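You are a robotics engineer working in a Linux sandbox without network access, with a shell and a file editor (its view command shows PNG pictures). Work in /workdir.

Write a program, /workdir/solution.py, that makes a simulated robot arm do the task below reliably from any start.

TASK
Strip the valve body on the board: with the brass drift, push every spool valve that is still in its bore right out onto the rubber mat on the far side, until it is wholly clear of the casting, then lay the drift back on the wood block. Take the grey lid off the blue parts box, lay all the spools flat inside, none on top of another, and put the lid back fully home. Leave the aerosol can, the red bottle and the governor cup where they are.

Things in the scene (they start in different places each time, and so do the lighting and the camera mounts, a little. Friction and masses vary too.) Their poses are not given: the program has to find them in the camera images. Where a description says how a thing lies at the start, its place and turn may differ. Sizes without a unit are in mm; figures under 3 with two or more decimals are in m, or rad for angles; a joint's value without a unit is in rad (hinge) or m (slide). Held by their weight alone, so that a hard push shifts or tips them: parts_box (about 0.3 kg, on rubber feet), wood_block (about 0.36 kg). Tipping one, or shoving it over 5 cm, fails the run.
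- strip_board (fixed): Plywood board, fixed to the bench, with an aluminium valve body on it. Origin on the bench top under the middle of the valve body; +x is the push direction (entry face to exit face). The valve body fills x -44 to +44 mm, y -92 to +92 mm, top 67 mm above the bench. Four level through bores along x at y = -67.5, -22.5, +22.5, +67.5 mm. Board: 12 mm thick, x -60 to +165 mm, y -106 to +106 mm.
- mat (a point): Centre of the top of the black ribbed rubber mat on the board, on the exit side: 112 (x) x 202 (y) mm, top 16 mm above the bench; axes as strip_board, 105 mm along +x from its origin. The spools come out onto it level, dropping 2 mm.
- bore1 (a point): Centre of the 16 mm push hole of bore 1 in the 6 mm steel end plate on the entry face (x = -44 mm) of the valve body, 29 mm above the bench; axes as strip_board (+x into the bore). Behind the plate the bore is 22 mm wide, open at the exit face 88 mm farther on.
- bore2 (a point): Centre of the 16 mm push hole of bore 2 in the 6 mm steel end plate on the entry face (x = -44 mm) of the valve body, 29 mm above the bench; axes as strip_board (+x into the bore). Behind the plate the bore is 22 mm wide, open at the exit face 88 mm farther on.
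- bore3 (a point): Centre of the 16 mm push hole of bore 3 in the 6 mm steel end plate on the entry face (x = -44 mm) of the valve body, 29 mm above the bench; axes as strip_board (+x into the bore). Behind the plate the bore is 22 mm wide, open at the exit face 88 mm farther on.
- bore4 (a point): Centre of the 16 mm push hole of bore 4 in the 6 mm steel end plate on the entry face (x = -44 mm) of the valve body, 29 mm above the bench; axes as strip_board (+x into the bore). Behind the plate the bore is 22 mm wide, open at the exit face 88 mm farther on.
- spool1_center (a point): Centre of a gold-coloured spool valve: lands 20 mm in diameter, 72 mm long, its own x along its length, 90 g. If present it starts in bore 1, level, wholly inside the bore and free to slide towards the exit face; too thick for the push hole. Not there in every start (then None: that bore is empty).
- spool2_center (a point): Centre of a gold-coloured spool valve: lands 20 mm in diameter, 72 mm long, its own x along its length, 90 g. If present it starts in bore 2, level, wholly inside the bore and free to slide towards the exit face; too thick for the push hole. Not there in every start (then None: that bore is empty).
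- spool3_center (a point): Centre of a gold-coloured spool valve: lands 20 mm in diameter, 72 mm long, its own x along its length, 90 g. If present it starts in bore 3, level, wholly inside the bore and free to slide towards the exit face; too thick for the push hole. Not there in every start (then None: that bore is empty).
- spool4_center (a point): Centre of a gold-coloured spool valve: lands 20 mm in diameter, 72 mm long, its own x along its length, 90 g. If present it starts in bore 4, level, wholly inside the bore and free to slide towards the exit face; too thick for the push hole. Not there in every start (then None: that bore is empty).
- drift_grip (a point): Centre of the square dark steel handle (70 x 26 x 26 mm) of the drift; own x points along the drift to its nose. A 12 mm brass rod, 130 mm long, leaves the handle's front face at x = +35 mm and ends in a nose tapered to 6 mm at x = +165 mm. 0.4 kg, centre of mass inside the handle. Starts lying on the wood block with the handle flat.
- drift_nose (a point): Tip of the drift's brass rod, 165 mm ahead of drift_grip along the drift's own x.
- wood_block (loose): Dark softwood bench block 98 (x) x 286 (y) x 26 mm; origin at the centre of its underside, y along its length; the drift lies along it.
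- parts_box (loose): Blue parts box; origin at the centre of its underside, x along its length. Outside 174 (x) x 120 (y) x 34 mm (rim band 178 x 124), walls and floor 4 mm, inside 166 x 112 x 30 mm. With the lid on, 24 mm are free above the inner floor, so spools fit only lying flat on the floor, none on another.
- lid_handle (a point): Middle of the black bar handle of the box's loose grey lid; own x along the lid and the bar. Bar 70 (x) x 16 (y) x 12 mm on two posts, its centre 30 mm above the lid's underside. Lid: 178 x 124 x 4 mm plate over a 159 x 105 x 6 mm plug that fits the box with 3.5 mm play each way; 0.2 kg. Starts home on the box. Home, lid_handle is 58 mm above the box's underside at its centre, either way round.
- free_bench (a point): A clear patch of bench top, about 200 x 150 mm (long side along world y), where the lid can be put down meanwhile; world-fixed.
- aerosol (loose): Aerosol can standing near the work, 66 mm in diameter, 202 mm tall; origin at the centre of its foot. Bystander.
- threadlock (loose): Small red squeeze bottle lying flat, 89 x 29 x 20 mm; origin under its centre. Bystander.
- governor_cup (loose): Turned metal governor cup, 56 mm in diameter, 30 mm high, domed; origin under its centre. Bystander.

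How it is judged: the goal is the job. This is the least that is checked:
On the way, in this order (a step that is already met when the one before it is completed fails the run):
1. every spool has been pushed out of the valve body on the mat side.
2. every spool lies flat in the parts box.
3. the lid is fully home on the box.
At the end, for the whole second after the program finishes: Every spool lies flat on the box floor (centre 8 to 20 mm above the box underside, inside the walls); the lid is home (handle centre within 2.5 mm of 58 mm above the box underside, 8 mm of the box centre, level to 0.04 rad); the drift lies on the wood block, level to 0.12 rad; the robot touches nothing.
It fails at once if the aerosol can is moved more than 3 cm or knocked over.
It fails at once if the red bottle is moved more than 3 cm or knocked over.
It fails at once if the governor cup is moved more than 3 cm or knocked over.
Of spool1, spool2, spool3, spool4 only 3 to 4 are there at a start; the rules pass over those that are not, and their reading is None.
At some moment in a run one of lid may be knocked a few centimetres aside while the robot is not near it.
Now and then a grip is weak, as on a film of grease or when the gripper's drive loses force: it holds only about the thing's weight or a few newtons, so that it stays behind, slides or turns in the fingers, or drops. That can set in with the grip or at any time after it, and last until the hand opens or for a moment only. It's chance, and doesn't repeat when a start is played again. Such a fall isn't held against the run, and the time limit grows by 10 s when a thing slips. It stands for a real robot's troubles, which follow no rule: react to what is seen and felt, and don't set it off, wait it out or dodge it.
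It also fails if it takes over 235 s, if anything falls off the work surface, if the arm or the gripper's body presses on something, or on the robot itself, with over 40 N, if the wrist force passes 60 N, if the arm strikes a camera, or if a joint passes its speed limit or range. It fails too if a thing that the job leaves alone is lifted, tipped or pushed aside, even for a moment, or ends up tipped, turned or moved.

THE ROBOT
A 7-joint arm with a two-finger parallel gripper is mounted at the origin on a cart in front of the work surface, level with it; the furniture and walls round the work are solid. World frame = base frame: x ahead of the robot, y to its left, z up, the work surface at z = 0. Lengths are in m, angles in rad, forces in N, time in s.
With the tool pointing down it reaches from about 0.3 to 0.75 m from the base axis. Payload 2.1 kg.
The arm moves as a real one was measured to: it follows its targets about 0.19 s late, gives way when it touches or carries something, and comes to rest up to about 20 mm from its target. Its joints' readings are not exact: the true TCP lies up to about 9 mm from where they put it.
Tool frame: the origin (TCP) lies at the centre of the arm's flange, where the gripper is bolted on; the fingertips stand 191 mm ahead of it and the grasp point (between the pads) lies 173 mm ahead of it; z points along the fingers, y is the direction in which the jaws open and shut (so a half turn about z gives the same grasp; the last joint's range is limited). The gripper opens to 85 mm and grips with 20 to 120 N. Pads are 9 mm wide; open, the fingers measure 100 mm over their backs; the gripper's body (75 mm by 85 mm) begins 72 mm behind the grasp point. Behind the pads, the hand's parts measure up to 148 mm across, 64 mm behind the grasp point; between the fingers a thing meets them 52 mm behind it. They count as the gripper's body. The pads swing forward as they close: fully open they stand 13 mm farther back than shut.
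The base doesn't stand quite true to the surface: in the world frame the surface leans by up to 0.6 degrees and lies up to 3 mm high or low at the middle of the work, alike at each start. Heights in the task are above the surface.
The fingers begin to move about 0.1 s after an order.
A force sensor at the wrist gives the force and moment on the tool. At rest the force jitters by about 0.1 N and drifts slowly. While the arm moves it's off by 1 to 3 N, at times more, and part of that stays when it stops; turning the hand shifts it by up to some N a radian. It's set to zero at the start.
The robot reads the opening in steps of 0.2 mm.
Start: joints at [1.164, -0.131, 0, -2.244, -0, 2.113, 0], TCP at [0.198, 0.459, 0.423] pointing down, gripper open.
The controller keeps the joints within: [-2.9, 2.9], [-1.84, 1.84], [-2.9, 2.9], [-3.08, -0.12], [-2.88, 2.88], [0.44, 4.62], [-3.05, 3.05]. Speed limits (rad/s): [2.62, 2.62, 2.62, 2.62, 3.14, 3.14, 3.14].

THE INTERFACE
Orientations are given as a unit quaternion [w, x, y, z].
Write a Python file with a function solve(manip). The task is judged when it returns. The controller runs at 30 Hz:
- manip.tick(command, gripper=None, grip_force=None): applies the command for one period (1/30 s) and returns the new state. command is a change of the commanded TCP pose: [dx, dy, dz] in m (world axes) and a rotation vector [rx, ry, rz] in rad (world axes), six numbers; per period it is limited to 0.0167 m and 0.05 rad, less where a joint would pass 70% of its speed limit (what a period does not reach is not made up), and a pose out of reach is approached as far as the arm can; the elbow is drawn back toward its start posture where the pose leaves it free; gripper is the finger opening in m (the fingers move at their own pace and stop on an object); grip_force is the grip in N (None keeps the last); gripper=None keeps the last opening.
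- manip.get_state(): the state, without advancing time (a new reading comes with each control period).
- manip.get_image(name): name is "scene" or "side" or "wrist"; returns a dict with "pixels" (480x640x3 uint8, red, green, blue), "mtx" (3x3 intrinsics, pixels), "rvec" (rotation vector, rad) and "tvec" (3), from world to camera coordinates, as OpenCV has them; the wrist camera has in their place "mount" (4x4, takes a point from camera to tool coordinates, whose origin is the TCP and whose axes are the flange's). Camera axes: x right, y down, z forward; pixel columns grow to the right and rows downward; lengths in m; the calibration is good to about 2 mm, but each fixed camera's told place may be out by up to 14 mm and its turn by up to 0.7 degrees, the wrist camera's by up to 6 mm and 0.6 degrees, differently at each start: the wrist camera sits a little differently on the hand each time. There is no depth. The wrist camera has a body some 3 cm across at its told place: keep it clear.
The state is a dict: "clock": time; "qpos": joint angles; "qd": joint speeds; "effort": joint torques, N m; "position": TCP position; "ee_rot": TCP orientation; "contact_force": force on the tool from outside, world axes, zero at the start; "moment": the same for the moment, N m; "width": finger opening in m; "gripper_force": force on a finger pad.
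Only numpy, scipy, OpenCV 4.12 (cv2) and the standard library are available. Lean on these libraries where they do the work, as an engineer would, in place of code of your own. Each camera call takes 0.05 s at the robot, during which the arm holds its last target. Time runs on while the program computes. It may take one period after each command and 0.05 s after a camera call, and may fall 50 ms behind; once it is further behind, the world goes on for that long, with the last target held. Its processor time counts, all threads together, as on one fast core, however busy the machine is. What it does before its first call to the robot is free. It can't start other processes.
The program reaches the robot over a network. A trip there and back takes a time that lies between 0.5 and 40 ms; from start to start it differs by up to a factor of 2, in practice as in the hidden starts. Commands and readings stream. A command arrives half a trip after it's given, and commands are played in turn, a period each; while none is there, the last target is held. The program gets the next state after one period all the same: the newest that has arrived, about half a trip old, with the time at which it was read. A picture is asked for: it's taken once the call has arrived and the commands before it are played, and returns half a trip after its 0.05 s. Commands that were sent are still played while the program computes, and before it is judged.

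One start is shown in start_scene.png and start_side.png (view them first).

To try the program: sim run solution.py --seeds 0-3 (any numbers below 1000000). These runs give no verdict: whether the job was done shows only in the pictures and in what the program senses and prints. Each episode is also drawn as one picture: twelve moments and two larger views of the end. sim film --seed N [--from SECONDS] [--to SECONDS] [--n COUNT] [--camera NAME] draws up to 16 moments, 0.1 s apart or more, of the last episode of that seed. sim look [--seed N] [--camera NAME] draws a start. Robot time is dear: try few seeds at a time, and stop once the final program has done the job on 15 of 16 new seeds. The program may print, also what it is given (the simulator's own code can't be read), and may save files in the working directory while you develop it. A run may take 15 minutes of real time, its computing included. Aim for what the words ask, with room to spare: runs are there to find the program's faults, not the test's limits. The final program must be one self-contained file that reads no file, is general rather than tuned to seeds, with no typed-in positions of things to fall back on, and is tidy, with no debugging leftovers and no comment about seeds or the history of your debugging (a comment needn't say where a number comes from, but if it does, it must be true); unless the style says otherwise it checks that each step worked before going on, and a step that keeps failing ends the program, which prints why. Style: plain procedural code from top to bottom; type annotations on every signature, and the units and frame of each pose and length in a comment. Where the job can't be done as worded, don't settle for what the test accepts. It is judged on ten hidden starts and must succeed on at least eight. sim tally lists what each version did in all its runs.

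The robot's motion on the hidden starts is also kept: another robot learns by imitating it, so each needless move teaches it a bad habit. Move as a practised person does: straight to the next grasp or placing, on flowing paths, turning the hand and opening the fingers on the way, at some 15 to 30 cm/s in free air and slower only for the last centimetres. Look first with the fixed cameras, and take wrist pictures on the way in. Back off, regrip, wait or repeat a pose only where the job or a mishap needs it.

View /workdir/start_scene.png

View /workdir/start_side.png

```bash
cd /workdir; ls -la; sim --help; sim run --help; sim look --help; sim film --help; nproc; python3 -V; python3 -c "import matplotlib"
```

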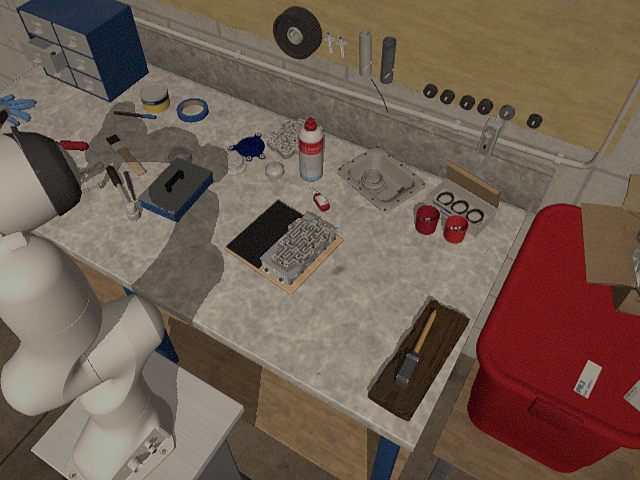

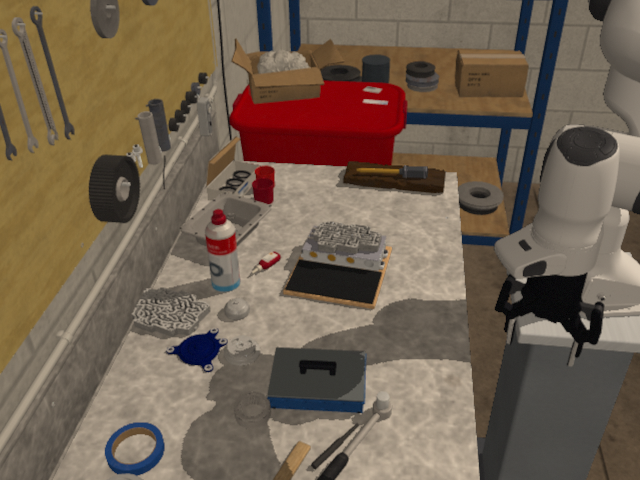

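```text
total 972
drwxr-xr-x  3 agent agent   4096 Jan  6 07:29 .
drwxr-xr-x 23 root  root    4096 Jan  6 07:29 ..
drwxr-xr-x  2 agent agent   4096 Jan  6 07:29 pics
-rw-r--r--  1 agent agent 566320 Jan  1  1970 start_scene.png
-rw-r--r--  1 agent agent 412945 Jan  1  1970 start_side.png
usage: sim [-h] {run,look,film,tally} ...

positional arguments:
  {run,look,film,tally}

options:
  -h, --help            show this help message and exit
usage: sim run [-h] [--seeds SEEDS] [--film] program

positional arguments:
  program

options:
  -h, --help     show this help message and exit
  --seeds SEEDS
  --film
usage: sim look [-h] [--seed SEED] [--camera CAMERA]

options:
  -h, --help       show this help message and exit
  --seed SEED
  --camera CAMERA
usage: sim film [-h] [--seed SEED] [--from START] [--to STOP] [--n N]
                [--camera CAMERA]

options:
  -h, --help       show this help message and exit
  --seed SEED
  --from START
  --to STOP
  --n N
  --camera CAMERA
4
Python 3.13.15
Traceback (most recent call last):
  File "<string>", line 1, in <module>
    import matplotlib
ModuleNotFoundError: No module named 'matplotlib'
```

```bash
cd /workdir; mkdir -p dev data; cat > dev/grab.py <<'E'
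import numpy as np, pickle, time, os
def solve(manip):
    d={n:manip.get_image(n) for n in ("scene","side","wrist")}
    d['state']=manip.get_state()
    k=len([f for f in os.listdir('data') if f.startswith('start')])
    import hashlib
    h=hashlib.md5(np.array(d['scene']['tvec']).tobytes()).hexdigest()[:6]
    pickle.dump(d,open(f'data/start_{h}.pkl','wb'))
    print(h)
    for n in ("scene","side","wrist"): print(n,{k:np.round(v,4).tolist() for k,v in d[n].items() if k!='pixels'})
    print(d['state'])
E
time sim run dev/grab.py --seeds 0-1; ls data pics; sim tally
```

```text
seed 0: ran (1.5 s)
  peaks (forces smoothed over 0.04 s; joint_speed as a share of its limit): {'wrist_N': 0.03, 'joint_speed': 0.0}
  printed:
    092a4d
    scene {'mtx': [[560.8709, 0.0, 308.5939], [0.0, 560.8709, 230.778], [0.0, 0.0, 1.0]], 'rvec': [2.1574, -1.2573, 0.4079], 'tvec': [-0.3465, 0.4037, 1.1344]}
    side {'mtx': [[650.2804, 0.0, 316.1611], [0.0, 650.2804, 233.8953], [0.0, 0.0, 1.0]], 'rvec': [0.1891, -2.7364, 1.3885], 'tvec': [0.5662, 0.1291, 1.467]}
    wrist {'mtx': [[421.8656, 0.0, 317.4293], [0.0, 421.8656, 243.1754], [0.0, 0.0, 1.0]], 'mount': [[-0.0009, 0.9604, 0.2786, -0.0801], [-1.0, -0.0007, -0.0008, -0.0044], [-0.0006, -0.2786, 0.9604, 0.0189], [0.0, 0.0, 0.0, 1.0]]}
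    {'clock': 0.1917, 'qpos': array([ 1.16400640e+00, -1.28361238e-01, -2.27808877e-05, -2.24487254e+00,
           -2.00995834e-05,  2.11266111e+00,  2.46018517e-05]), 'qd': array([-3.66627256e-04,  4.72689903e-05, -4.42910794e-04,  7.15012179e-04,
           -8.66266174e-04,  9.99069500e-05, -4.46058198e-04]), 'effort': array([-1.24822342e-01, -2.70454330e+01, -2.52545686e-01,  2.34597484e+01,
            6.81946612e-01,  2.49412260e+00, -1.90899167e-02]), 'position': array([0.19784471, 0.45919664, 0.42080712]), 'ee_rot': array([ 0.00106419,  0.83537173,  0.54968205, -0.00160423]), 'contact_force': array([ 0.04529876,  0.04083151, -0.01859687]), 'moment': array([ 0.00421423,  0.00197723, -0.00022093]), 'gripper_force': 0.0, 'width': 0.085466}
seed 1: ran (1.49 s)
  peaks (forces smoothed over 0.04 s; joint_speed as a share of its limit): {'wrist_N': 0.03, 'joint_speed': 0.0}
  printed:
    1915e0
    scene {'mtx': [[560.8709, 0.0, 308.5939], [0.0, 560.8709, 230.778], [0.0, 0.0, 1.0]], 'rvec': [2.1678, -1.2192, 0.4325], 'tvec': [-0.3557, 0.4266, 1.1057]}
    side {'mtx': [[650.2804, 0.0, 316.1611], [0.0, 650.2804, 233.8953], [0.0, 0.0, 1.0]], 'rvec': [0.1682, -2.7525, 1.3829], 'tvec': [0.5626, 0.1309, 1.4924]}
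    wrist {'mtx': [[421.8656, 0.0, 317.4293], [0.0, 421.8656, 243.1754], [0.0, 0.0, 1.0]], 'mount': [[-0.0009, 0.9604, 0.2786, -0.0801], [-1.0, -0.0007, -0.0008, -0.0044], [-0.0006, -0.2786, 0.9604, 0.0189], [0.0, 0.0, 0.0, 1.0]]}
    {'clock': 0.1833, 'qpos': array([ 1.16401582e+00, -1.28347176e-01,  6.77055703e-06, -2.24486693e+00,
            2.03515546e-05,  2.11265676e+00, -4.01582088e-05]), 'qd': array([-3.22485938e-04, -3.01871628e-04, -7.43704809e-05, -2.86199771e-05,
            5.02411202e-04, -2.09835206e-04, -7.95697143e-04]), 'effort': array([-1.24043513e-01, -2.70475593e+01, -2.54574507e-01,  2.34617360e+01,
            6.79748908e-01,  2.48922629e+00, -2.28320595e-02]), 'position': array([0.19782572, 0.45920709, 0.42080228]), 'ee_rot': array([ 0.00105481,  0.83534903,  0.54971653, -0.00161806]), 'contact_force': array([0.03880586, 0.05716778, 0.06305419]), 'moment': array([-0.00021426, -0.0063991 ,  0.00488691]), 'gripper_force': 0.0, 'width': 0.085466}
2 run
data:
start_092a4d.pkl
start_1915e0.pkl

pics:
version 1, dev/grab.py: 2 runs, on seeds 0-1; peak wrist force 0 N, highest fall 0 mm, largest shift of a thing to be left alone 0 mm
The program as it stands hasn't run.

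real	0m17.704s
user	0m0.070s
sys	0m0.012s
```

```bash
cd /workdir; for s in 1 2 3 4 5 6; do sim look --seed $s; done; ls pics; python3 - <<'E'
import pickle,cv2,numpy as np,glob
for f in sorted(glob.glob('data/start*')):
    d=pickle.load(open(f,'rb'))
    for n in ('scene','side'):
        R=cv2.Rodrigues(np.array(d[n]['rvec']))[0]; print(n,-R.T@d[n]['tvec'])
    cv2.imwrite(f[:-4]+'.png',np.hstack([d[n]['pixels'][...,::-1] for n in ('scene','side','wrist')]))
E
```

```text
picture: /workdir/pics/look_1.png
picture: /workdir/pics/look_2.png
picture: /workdir/pics/look_3.png
picture: /workdir/pics/look_4.png
picture: /workdir/pics/look_5.png
picture: /workdir/pics/look_6.png
look_1.png
look_2.png
look_3.png
look_4.png
look_5.png
look_6.png
scene [-0.15897405 -0.53991732  1.11944649]
side [0.40165079 1.17562153 0.97252202]
scene [-0.13935437 -0.51916482  1.11453435]
side [0.41951649 1.1796309  0.996667  ]
```

```bash
cd /workdir; python3 - <<'E'
import cv2,numpy as np
ims=[cv2.imread(f'pics/look_{i}.png') for i in range(1,7)]
print(ims[0].shape)
cv2.imwrite('pics/m.png',np.vstack([np.hstack(ims[:3]),np.hstack(ims[3:])]))
E
```

View /workdir/pics/m.png

View /workdir/data/start_1915e0.png

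```text
(480, 640, 3)
```

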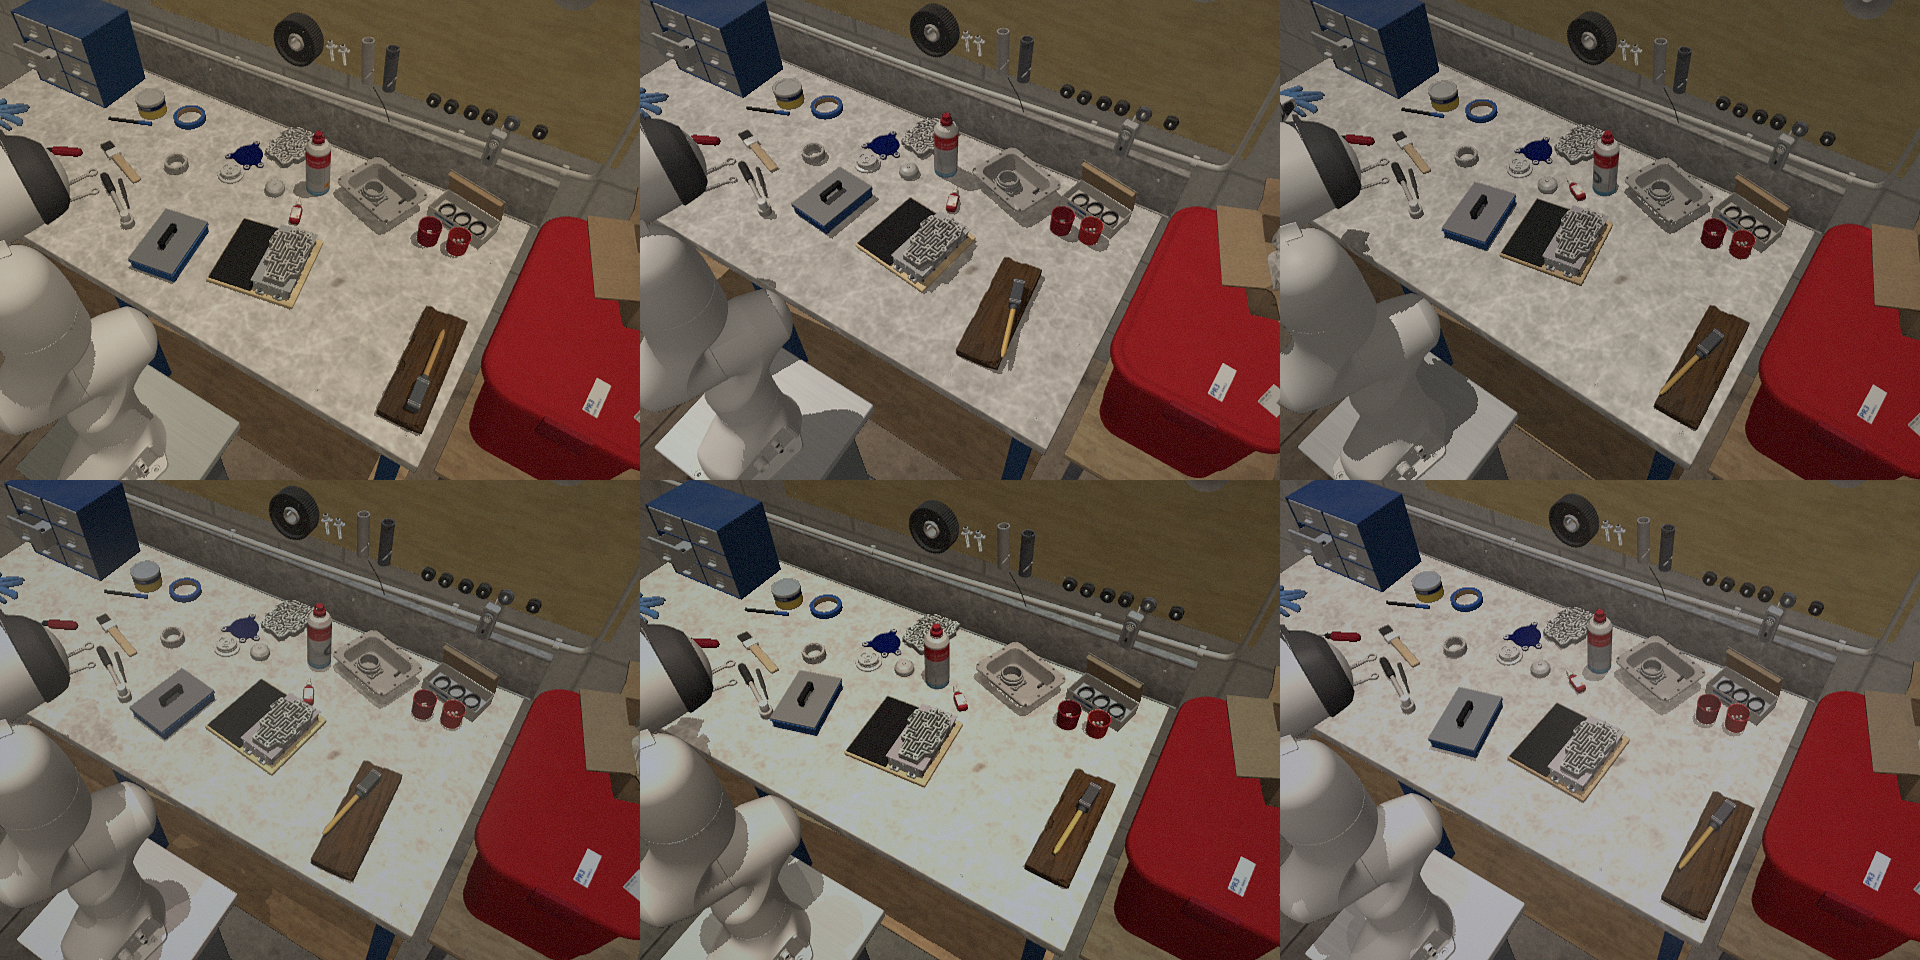

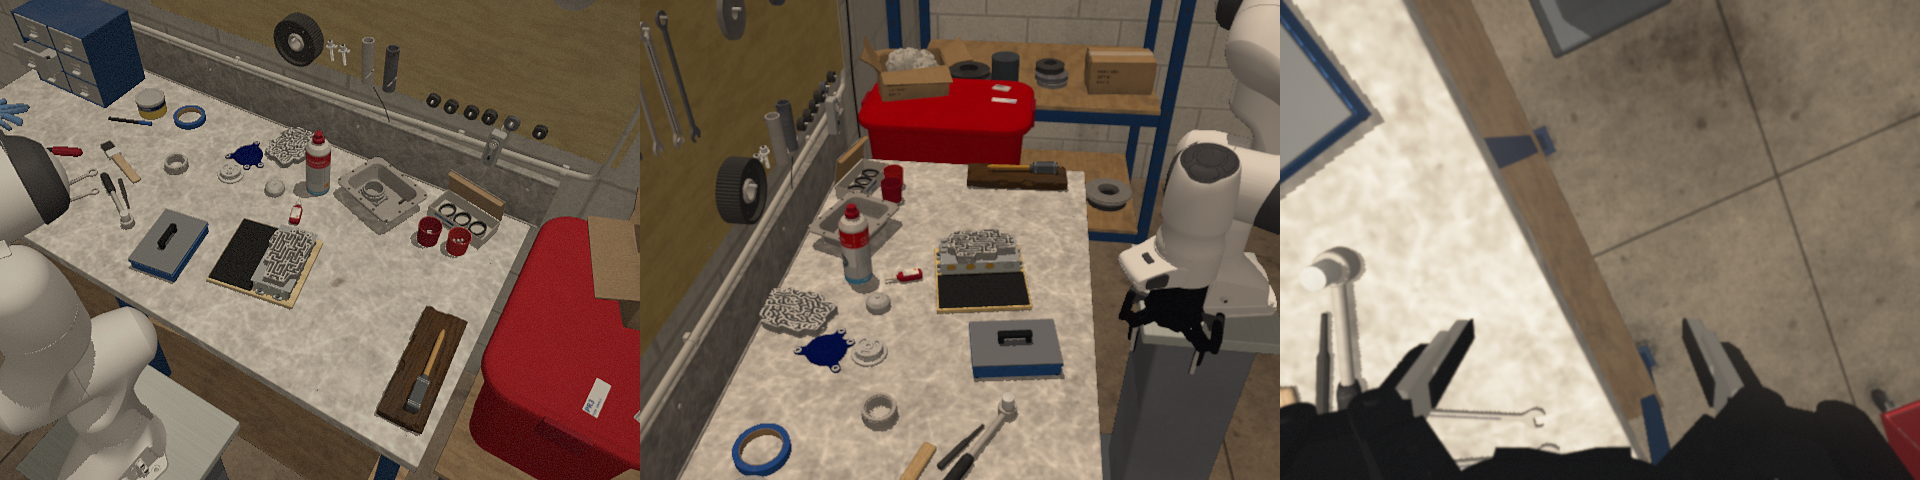

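```bash
cd /workdir; sim run dev/grab.py --seeds 2-7 | grep -A2 -E '^seed' | grep -v peaks; cat > dev/rect.py <<'E'
import pickle,cv2,numpy as np,glob,os
def rect(im,z,res=0.002):
    R=cv2.Rodrigues(np.array(im['rvec']))[0];t=np.array(im['tvec']);K=np.array(im['mtx'])
    H=K@np.c_[R[:,0],R[:,1],R[:,2]*z+t]
    A=np.array([[0,-res,0.95],[-res,0,0.7],[0,0,1]])
    o=cv2.warpPerspective(np.ascontiguousarray(im['pixels'][...,::-1]),H@A,(int(1.4/res),int(.75/res)),flags=cv2.WARP_INVERSE_MAP|cv2.INTER_LINEAR)
    for x in np.arange(.2,.95,.1):
        for y in np.arange(-.6,.7,.1): cv2.circle(o,(round((.7-y)/res),round((.95-x)/res)),1 if abs(y)>.01 and abs(x-.5)>.01 else 2,(0,255,0),-1)
    return o
fs=sorted(glob.glob('data/start*.pkl'),key=os.path.getmtime);print(fs)
rows=[np.hstack([rect(pickle.load(open(f,'rb'))[n],0.02) for n in('scene','side')]) for f in fs]
cv2.imwrite('pics/m.png',np.vstack(rows[:4]));cv2.imwrite('pics/m2.png',np.vstack(rows[4:]))
E
python3 dev/rect.py
```

View /workdir/pics/m.png

View /workdir/pics/m2.png

```text
seed 2: ran (1.5 s)
  printed:
--
seed 3: ran (1.49 s)
  printed:
--
seed 4: ran (1.48 s)
  printed:
--
seed 5: ran (1.47 s)
  printed:
--
seed 6: ran (1.47 s)
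  printed:
--
seed 7: ran (1.49 s)
  printed:
['data/start_092a4d.pkl', 'data/start_1915e0.pkl', 'data/start_7b06c1.pkl', 'data/start_f6c592.pkl', 'data/start_de199a.pkl', 'data/start_bebca3.pkl', 'data/start_022c96.pkl', 'data/start_6fe5d1.pkl']
```

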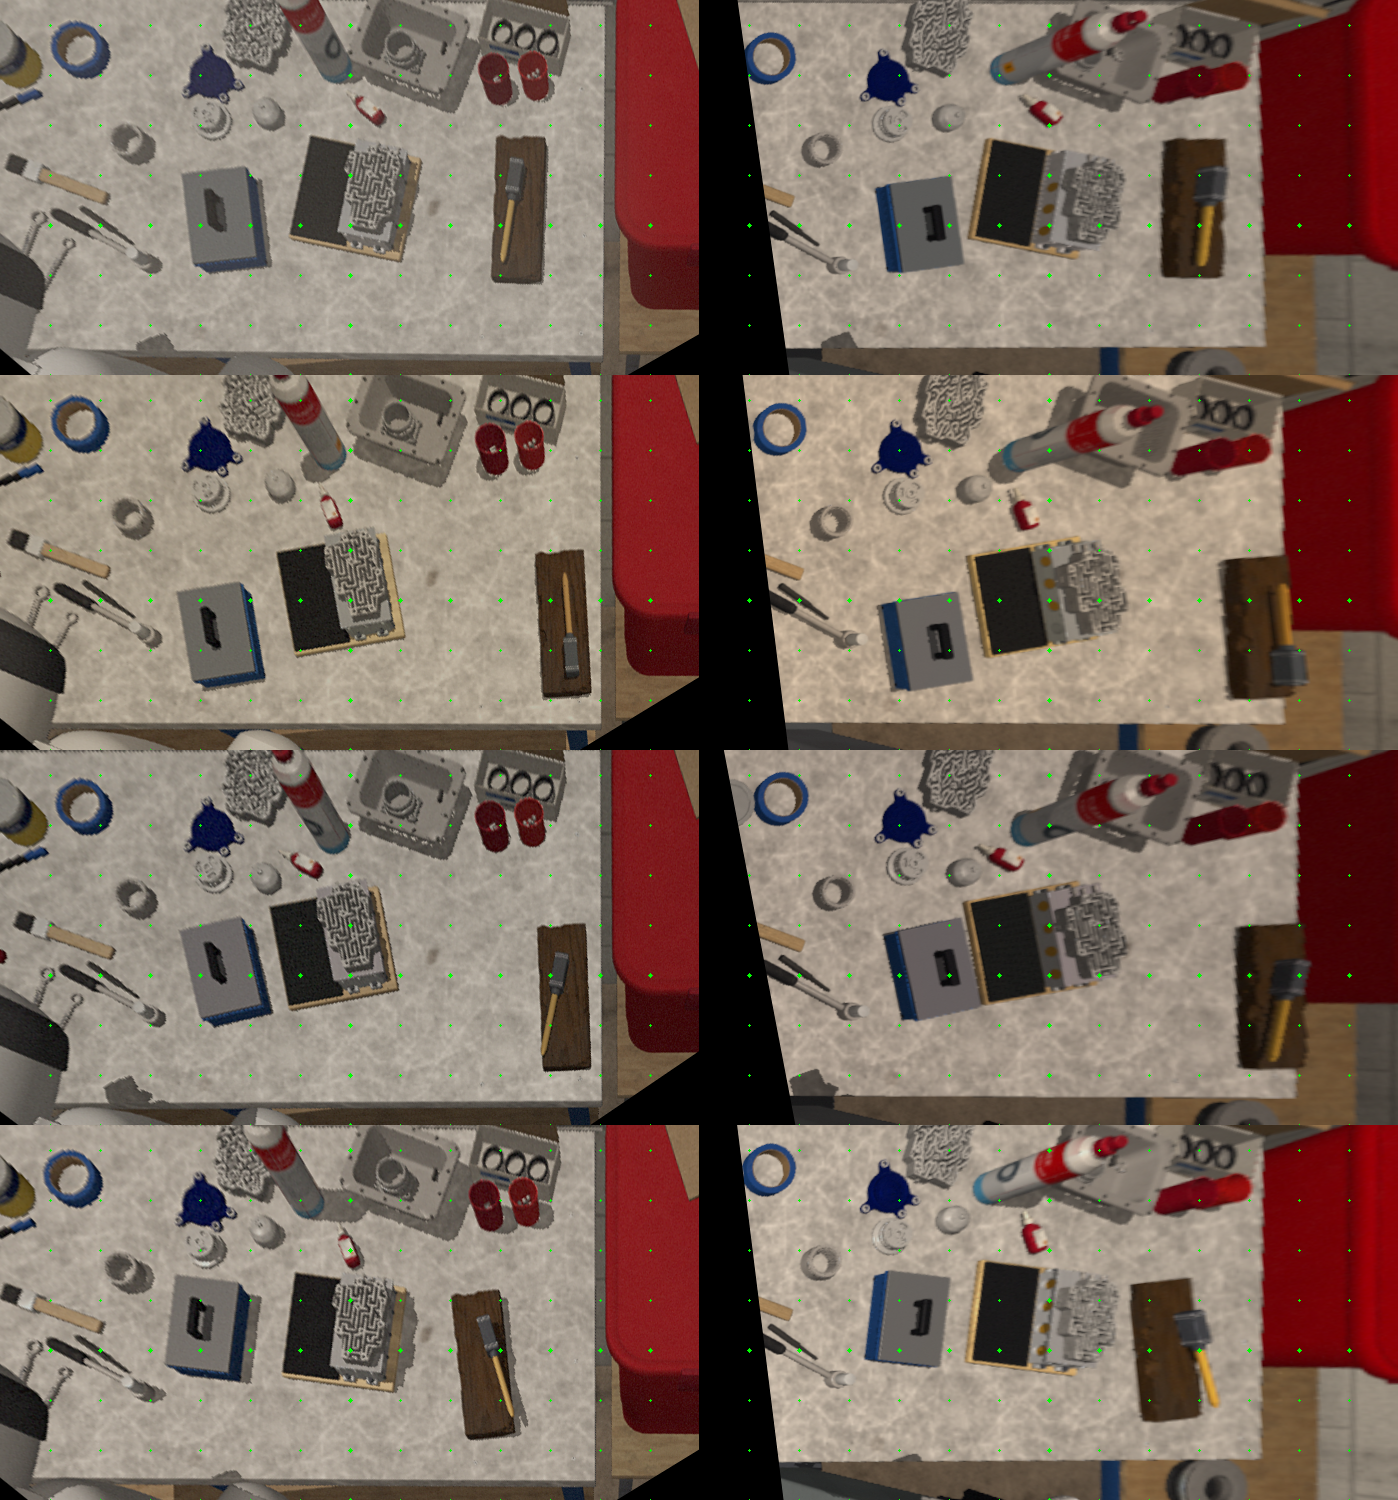

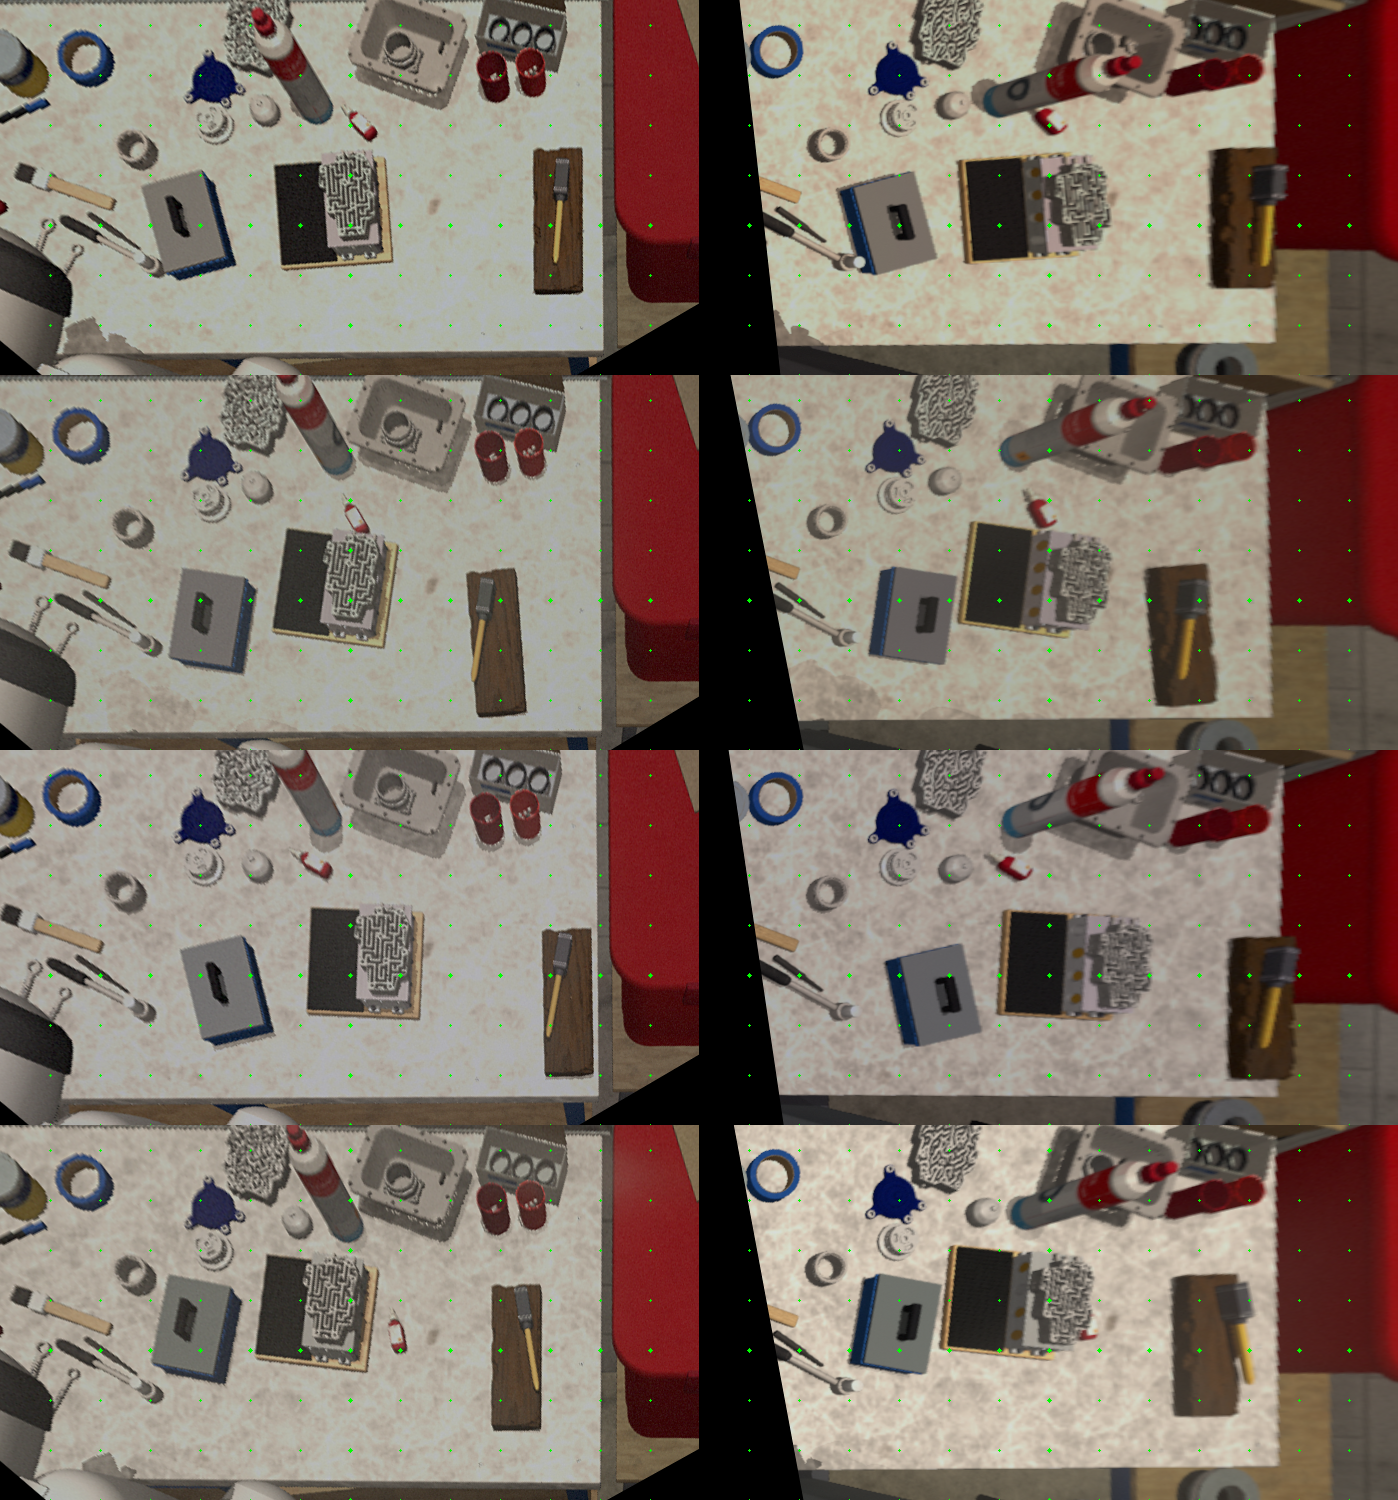

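```bash
cd /workdir; cat > dev/explore.py <<'E'
import numpy as np, pickle
from scipy.spatial.transform import Rotation as Ro
def solve(manip):
    log=[];ims=[]
    s=manip.get_state()
    P=s['position'].copy();R=Ro.from_quat(s['ee_rot'],scalar_first=True)
    def tick(d,g=None):
        s=manip.tick(d,g); log.append((s,P.copy(),R.as_quat()))
    def go(gp,az,tilt,T,g=None,hold=0.8,pic=True):
        nonlocal P,R
        R1=Ro.from_euler('z',az,degrees=True)*Ro.from_euler('y',tilt,degrees=True)*Ro.from_euler('x',np.pi)
        P1=np.array(gp)-R1.apply([0,0,.173])
        P0,R0=P.copy(),R; rv=(R1*R0.inv()).as_rotvec(); n=int(T*30)
        for i in range(1,n+1):
            u=i/n;u=u**3*(10-15*u+6*u*u)
            Pn=P0+(P1-P0)*u;Rn=Ro.from_rotvec(rv*u)*R0
            d=np.r_[Pn-P,(Rn*R.inv()).as_rotvec()];P,R=Pn,Rn;tick(d,g)
        for i in range(int(hold*30)):tick(np.zeros(6))
        s=manip.get_state()
        print(round(s['clock'],2),np.round((s['position']-P)*1e3,1),np.round((Ro.from_quat(s['ee_rot'],scalar_first=True)*R.inv()).as_rotvec(),4),np.round(s['qpos'],2),np.round(s['contact_force'],1))
        if pic: ims.append((manip.get_image('wrist'),manip.get_state()))
    go([.47,.27,.16],-10,0,2.2)
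    go([.52,.12,.15],-90,0,2.5,g=.04)
    go([.52,-.16,.15],-90,-25,2,g=0.026)
    go([.52,-.20,.08],-90,-25,1.2,g=0.0)
    go([.40,-.46,.15],-180,-25,2.5,g=0.06)
    go([.38,-.47,.08],-180,-25,1.2,g=0.05)
    pickle.dump((log,ims),open('data/ex0.pkl','wb'))
E
python3 - <<'E'
from scipy.spatial.transform import Rotation as Ro
import numpy as np
print((Ro.from_euler('z',-90,degrees=True)*Ro.from_euler('y',25,degrees=True)*Ro.from_euler('x',np.pi)).as_matrix().round(2))
E
```

```bash
cd /workdir; time (for s in $(seq 100 147); do sim look --seed $s >/dev/null; done); python3 - <<'E'
import cv2,numpy as np,pickle
d=pickle.load(open('data/start_1915e0.pkl','rb'))['scene']
R=cv2.Rodrigues(np.array(d['rvec']))[0];t=np.array(d['tvec']);K=np.array(d['mtx'])
H=K@np.c_[R[:,0],R[:,1],R[:,2]*.02+t];res=.003
A=np.array([[0,-res,0.85],[-res,0,0.45],[0,0,1]])
o=[cv2.warpPerspective(cv2.imread(f'pics/look_{s}.png'),H@A,(320,210),flags=cv2.WARP_INVERSE_MAP|1) for s in range(100,148)]
for s,i in zip(range(100,148),o): cv2.putText(i,str(s),(2,200),0,.5,(0,0,255),1)
cv2.imwrite('pics/m.png',np.vstack([np.hstack(o[i:i+6]) for i in range(0,48,6)]))
E
```

View /workdir/pics/m.png

```text
[[ 0.   -1.   -0.  ]
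 [-0.91 -0.    0.42]
 [-0.42  0.   -0.91]]
```

```text

real	4m33.737s
user	0m2.443s
sys	0m0.715s
[ WARN:0@0.024] global loadsave.cpp:275 findDecoder imread_('pics/look_100.png'): can't open/read file: check file path/integrity
Traceback (most recent call last):
  File "<stdin>", line 6, in <module>
cv2.error: OpenCV(4.12.0) /io/opencv/modules/imgproc/src/imgwarp.cpp:3285: error: (-215:Assertion failed) _src.total() > 0 in function 'warpPerspective'
```

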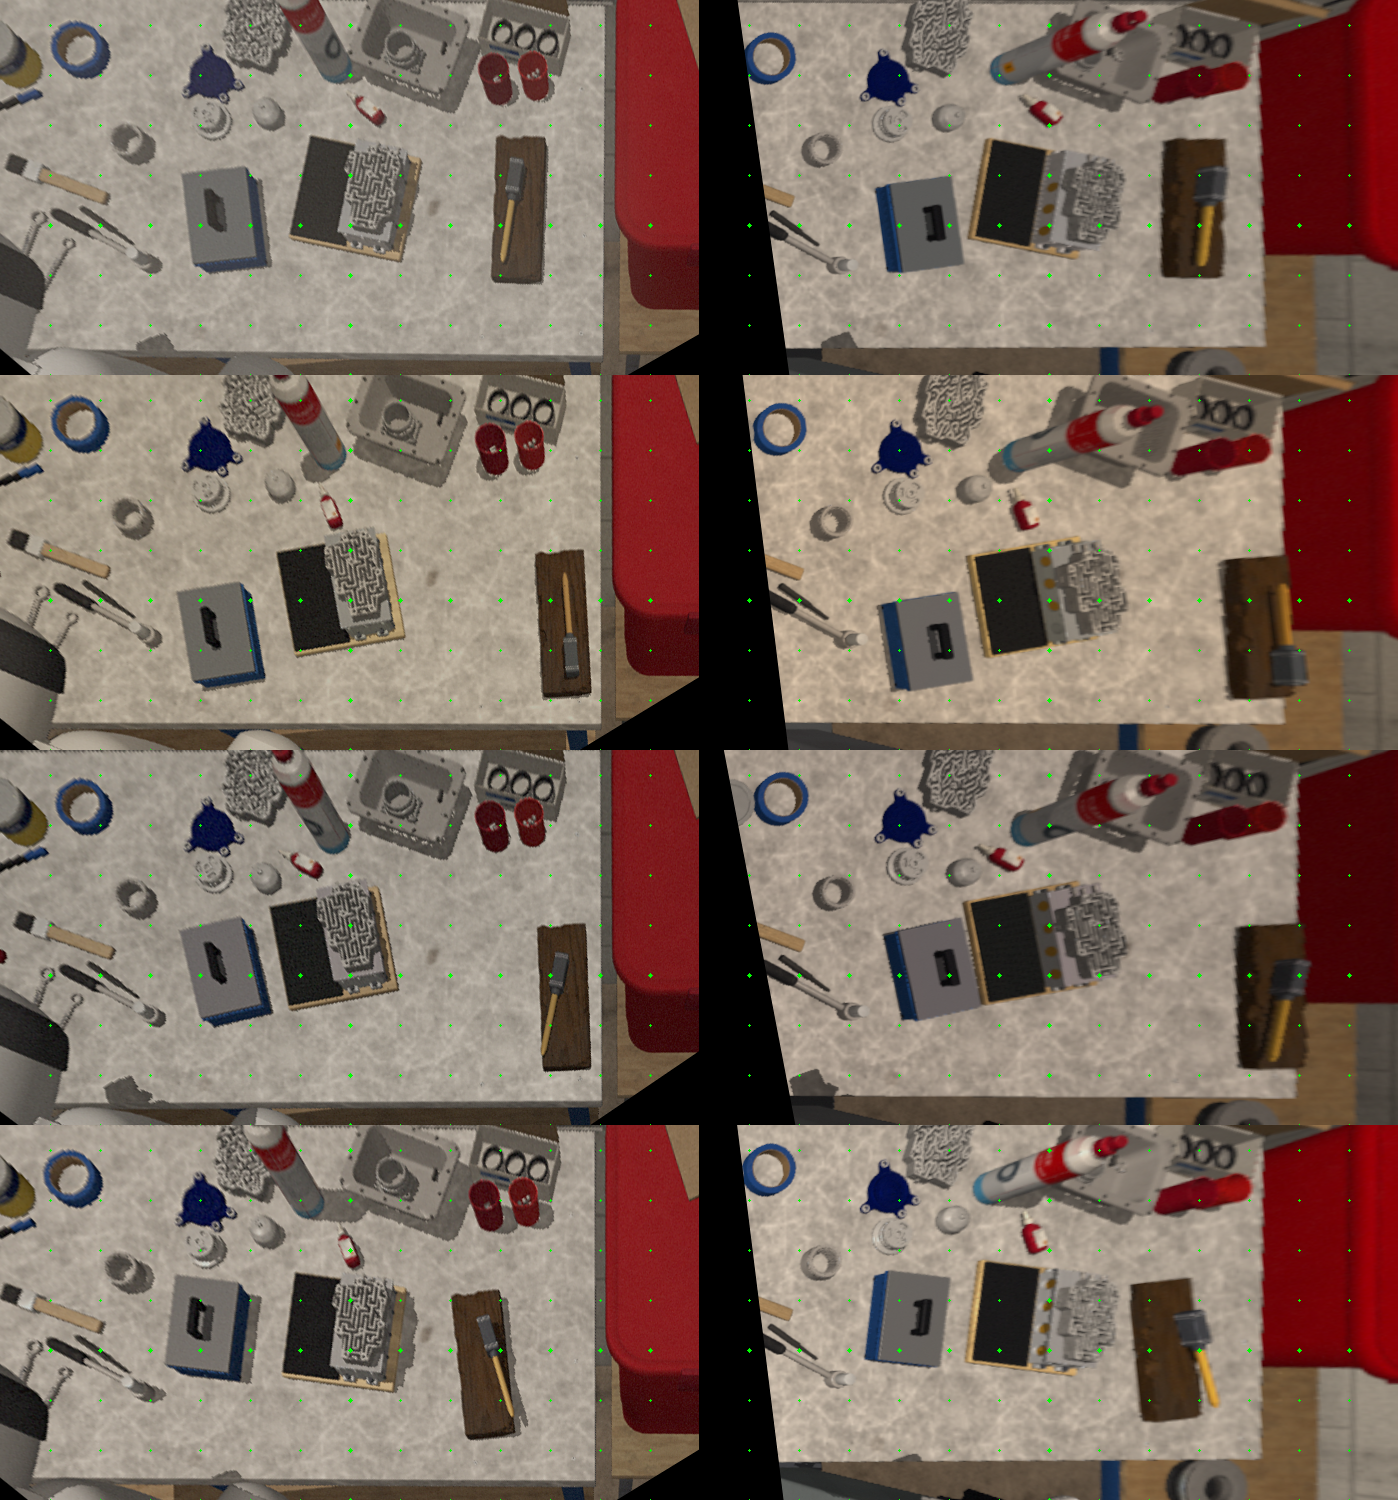

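```bash
cd /workdir; ls pics; sim look --seed 100; ls pics
```

```text
look_1.png
look_10.png
look_11.png
look_12.png
look_13.png
look_14.png
look_15.png
look_16.png
look_17.png
look_18.png
look_19.png
look_2.png
look_20.png
look_21.png
look_22.png
look_23.png
look_24.png
look_25.png
look_26.png
look_27.png
look_28.png
look_29.png
look_3.png
look_30.png
look_31.png
look_32.png
look_33.png
look_34.png
look_35.png
look_36.png
look_37.png
look_38.png
look_39.png
look_4.png
look_40.png
look_41.png
look_42.png
look_43.png
look_44.png
look_45.png
look_46.png
look_47.png
look_48.png
look_49.png
look_5.png
look_50.png
look_51.png
look_52.png
look_53.png
look_54.png
look_6.png
look_7.png
look_8.png
look_9.png
m.png
m2.png
picture: /workdir/pics/look_55.png
look_1.png
look_10.png
look_11.png
look_12.png
look_13.png
look_14.png
look_15.png
look_16.png
look_17.png
look_18.png
look_19.png
look_2.png
look_20.png
look_21.png
look_22.png
look_23.png
look_24.png
look_25.png
look_26.png
look_27.png
look_28.png
look_29.png
look_3.png
look_30.png
look_31.png
look_32.png
look_33.png
look_34.png
look_35.png
look_36.png
look_37.png
look_38.png
look_39.png
look_4.png
look_40.png
look_41.png
look_42.png
look_43.png
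look_44.png
look_45.png
look_46.png
look_47.png
look_48.png
look_49.png
look_5.png
look_50.png
look_51.png
look_52.png
look_53.png
look_54.png
look_55.png
look_6.png
look_7.png
look_8.png
look_9.png
m.png
m2.png
```

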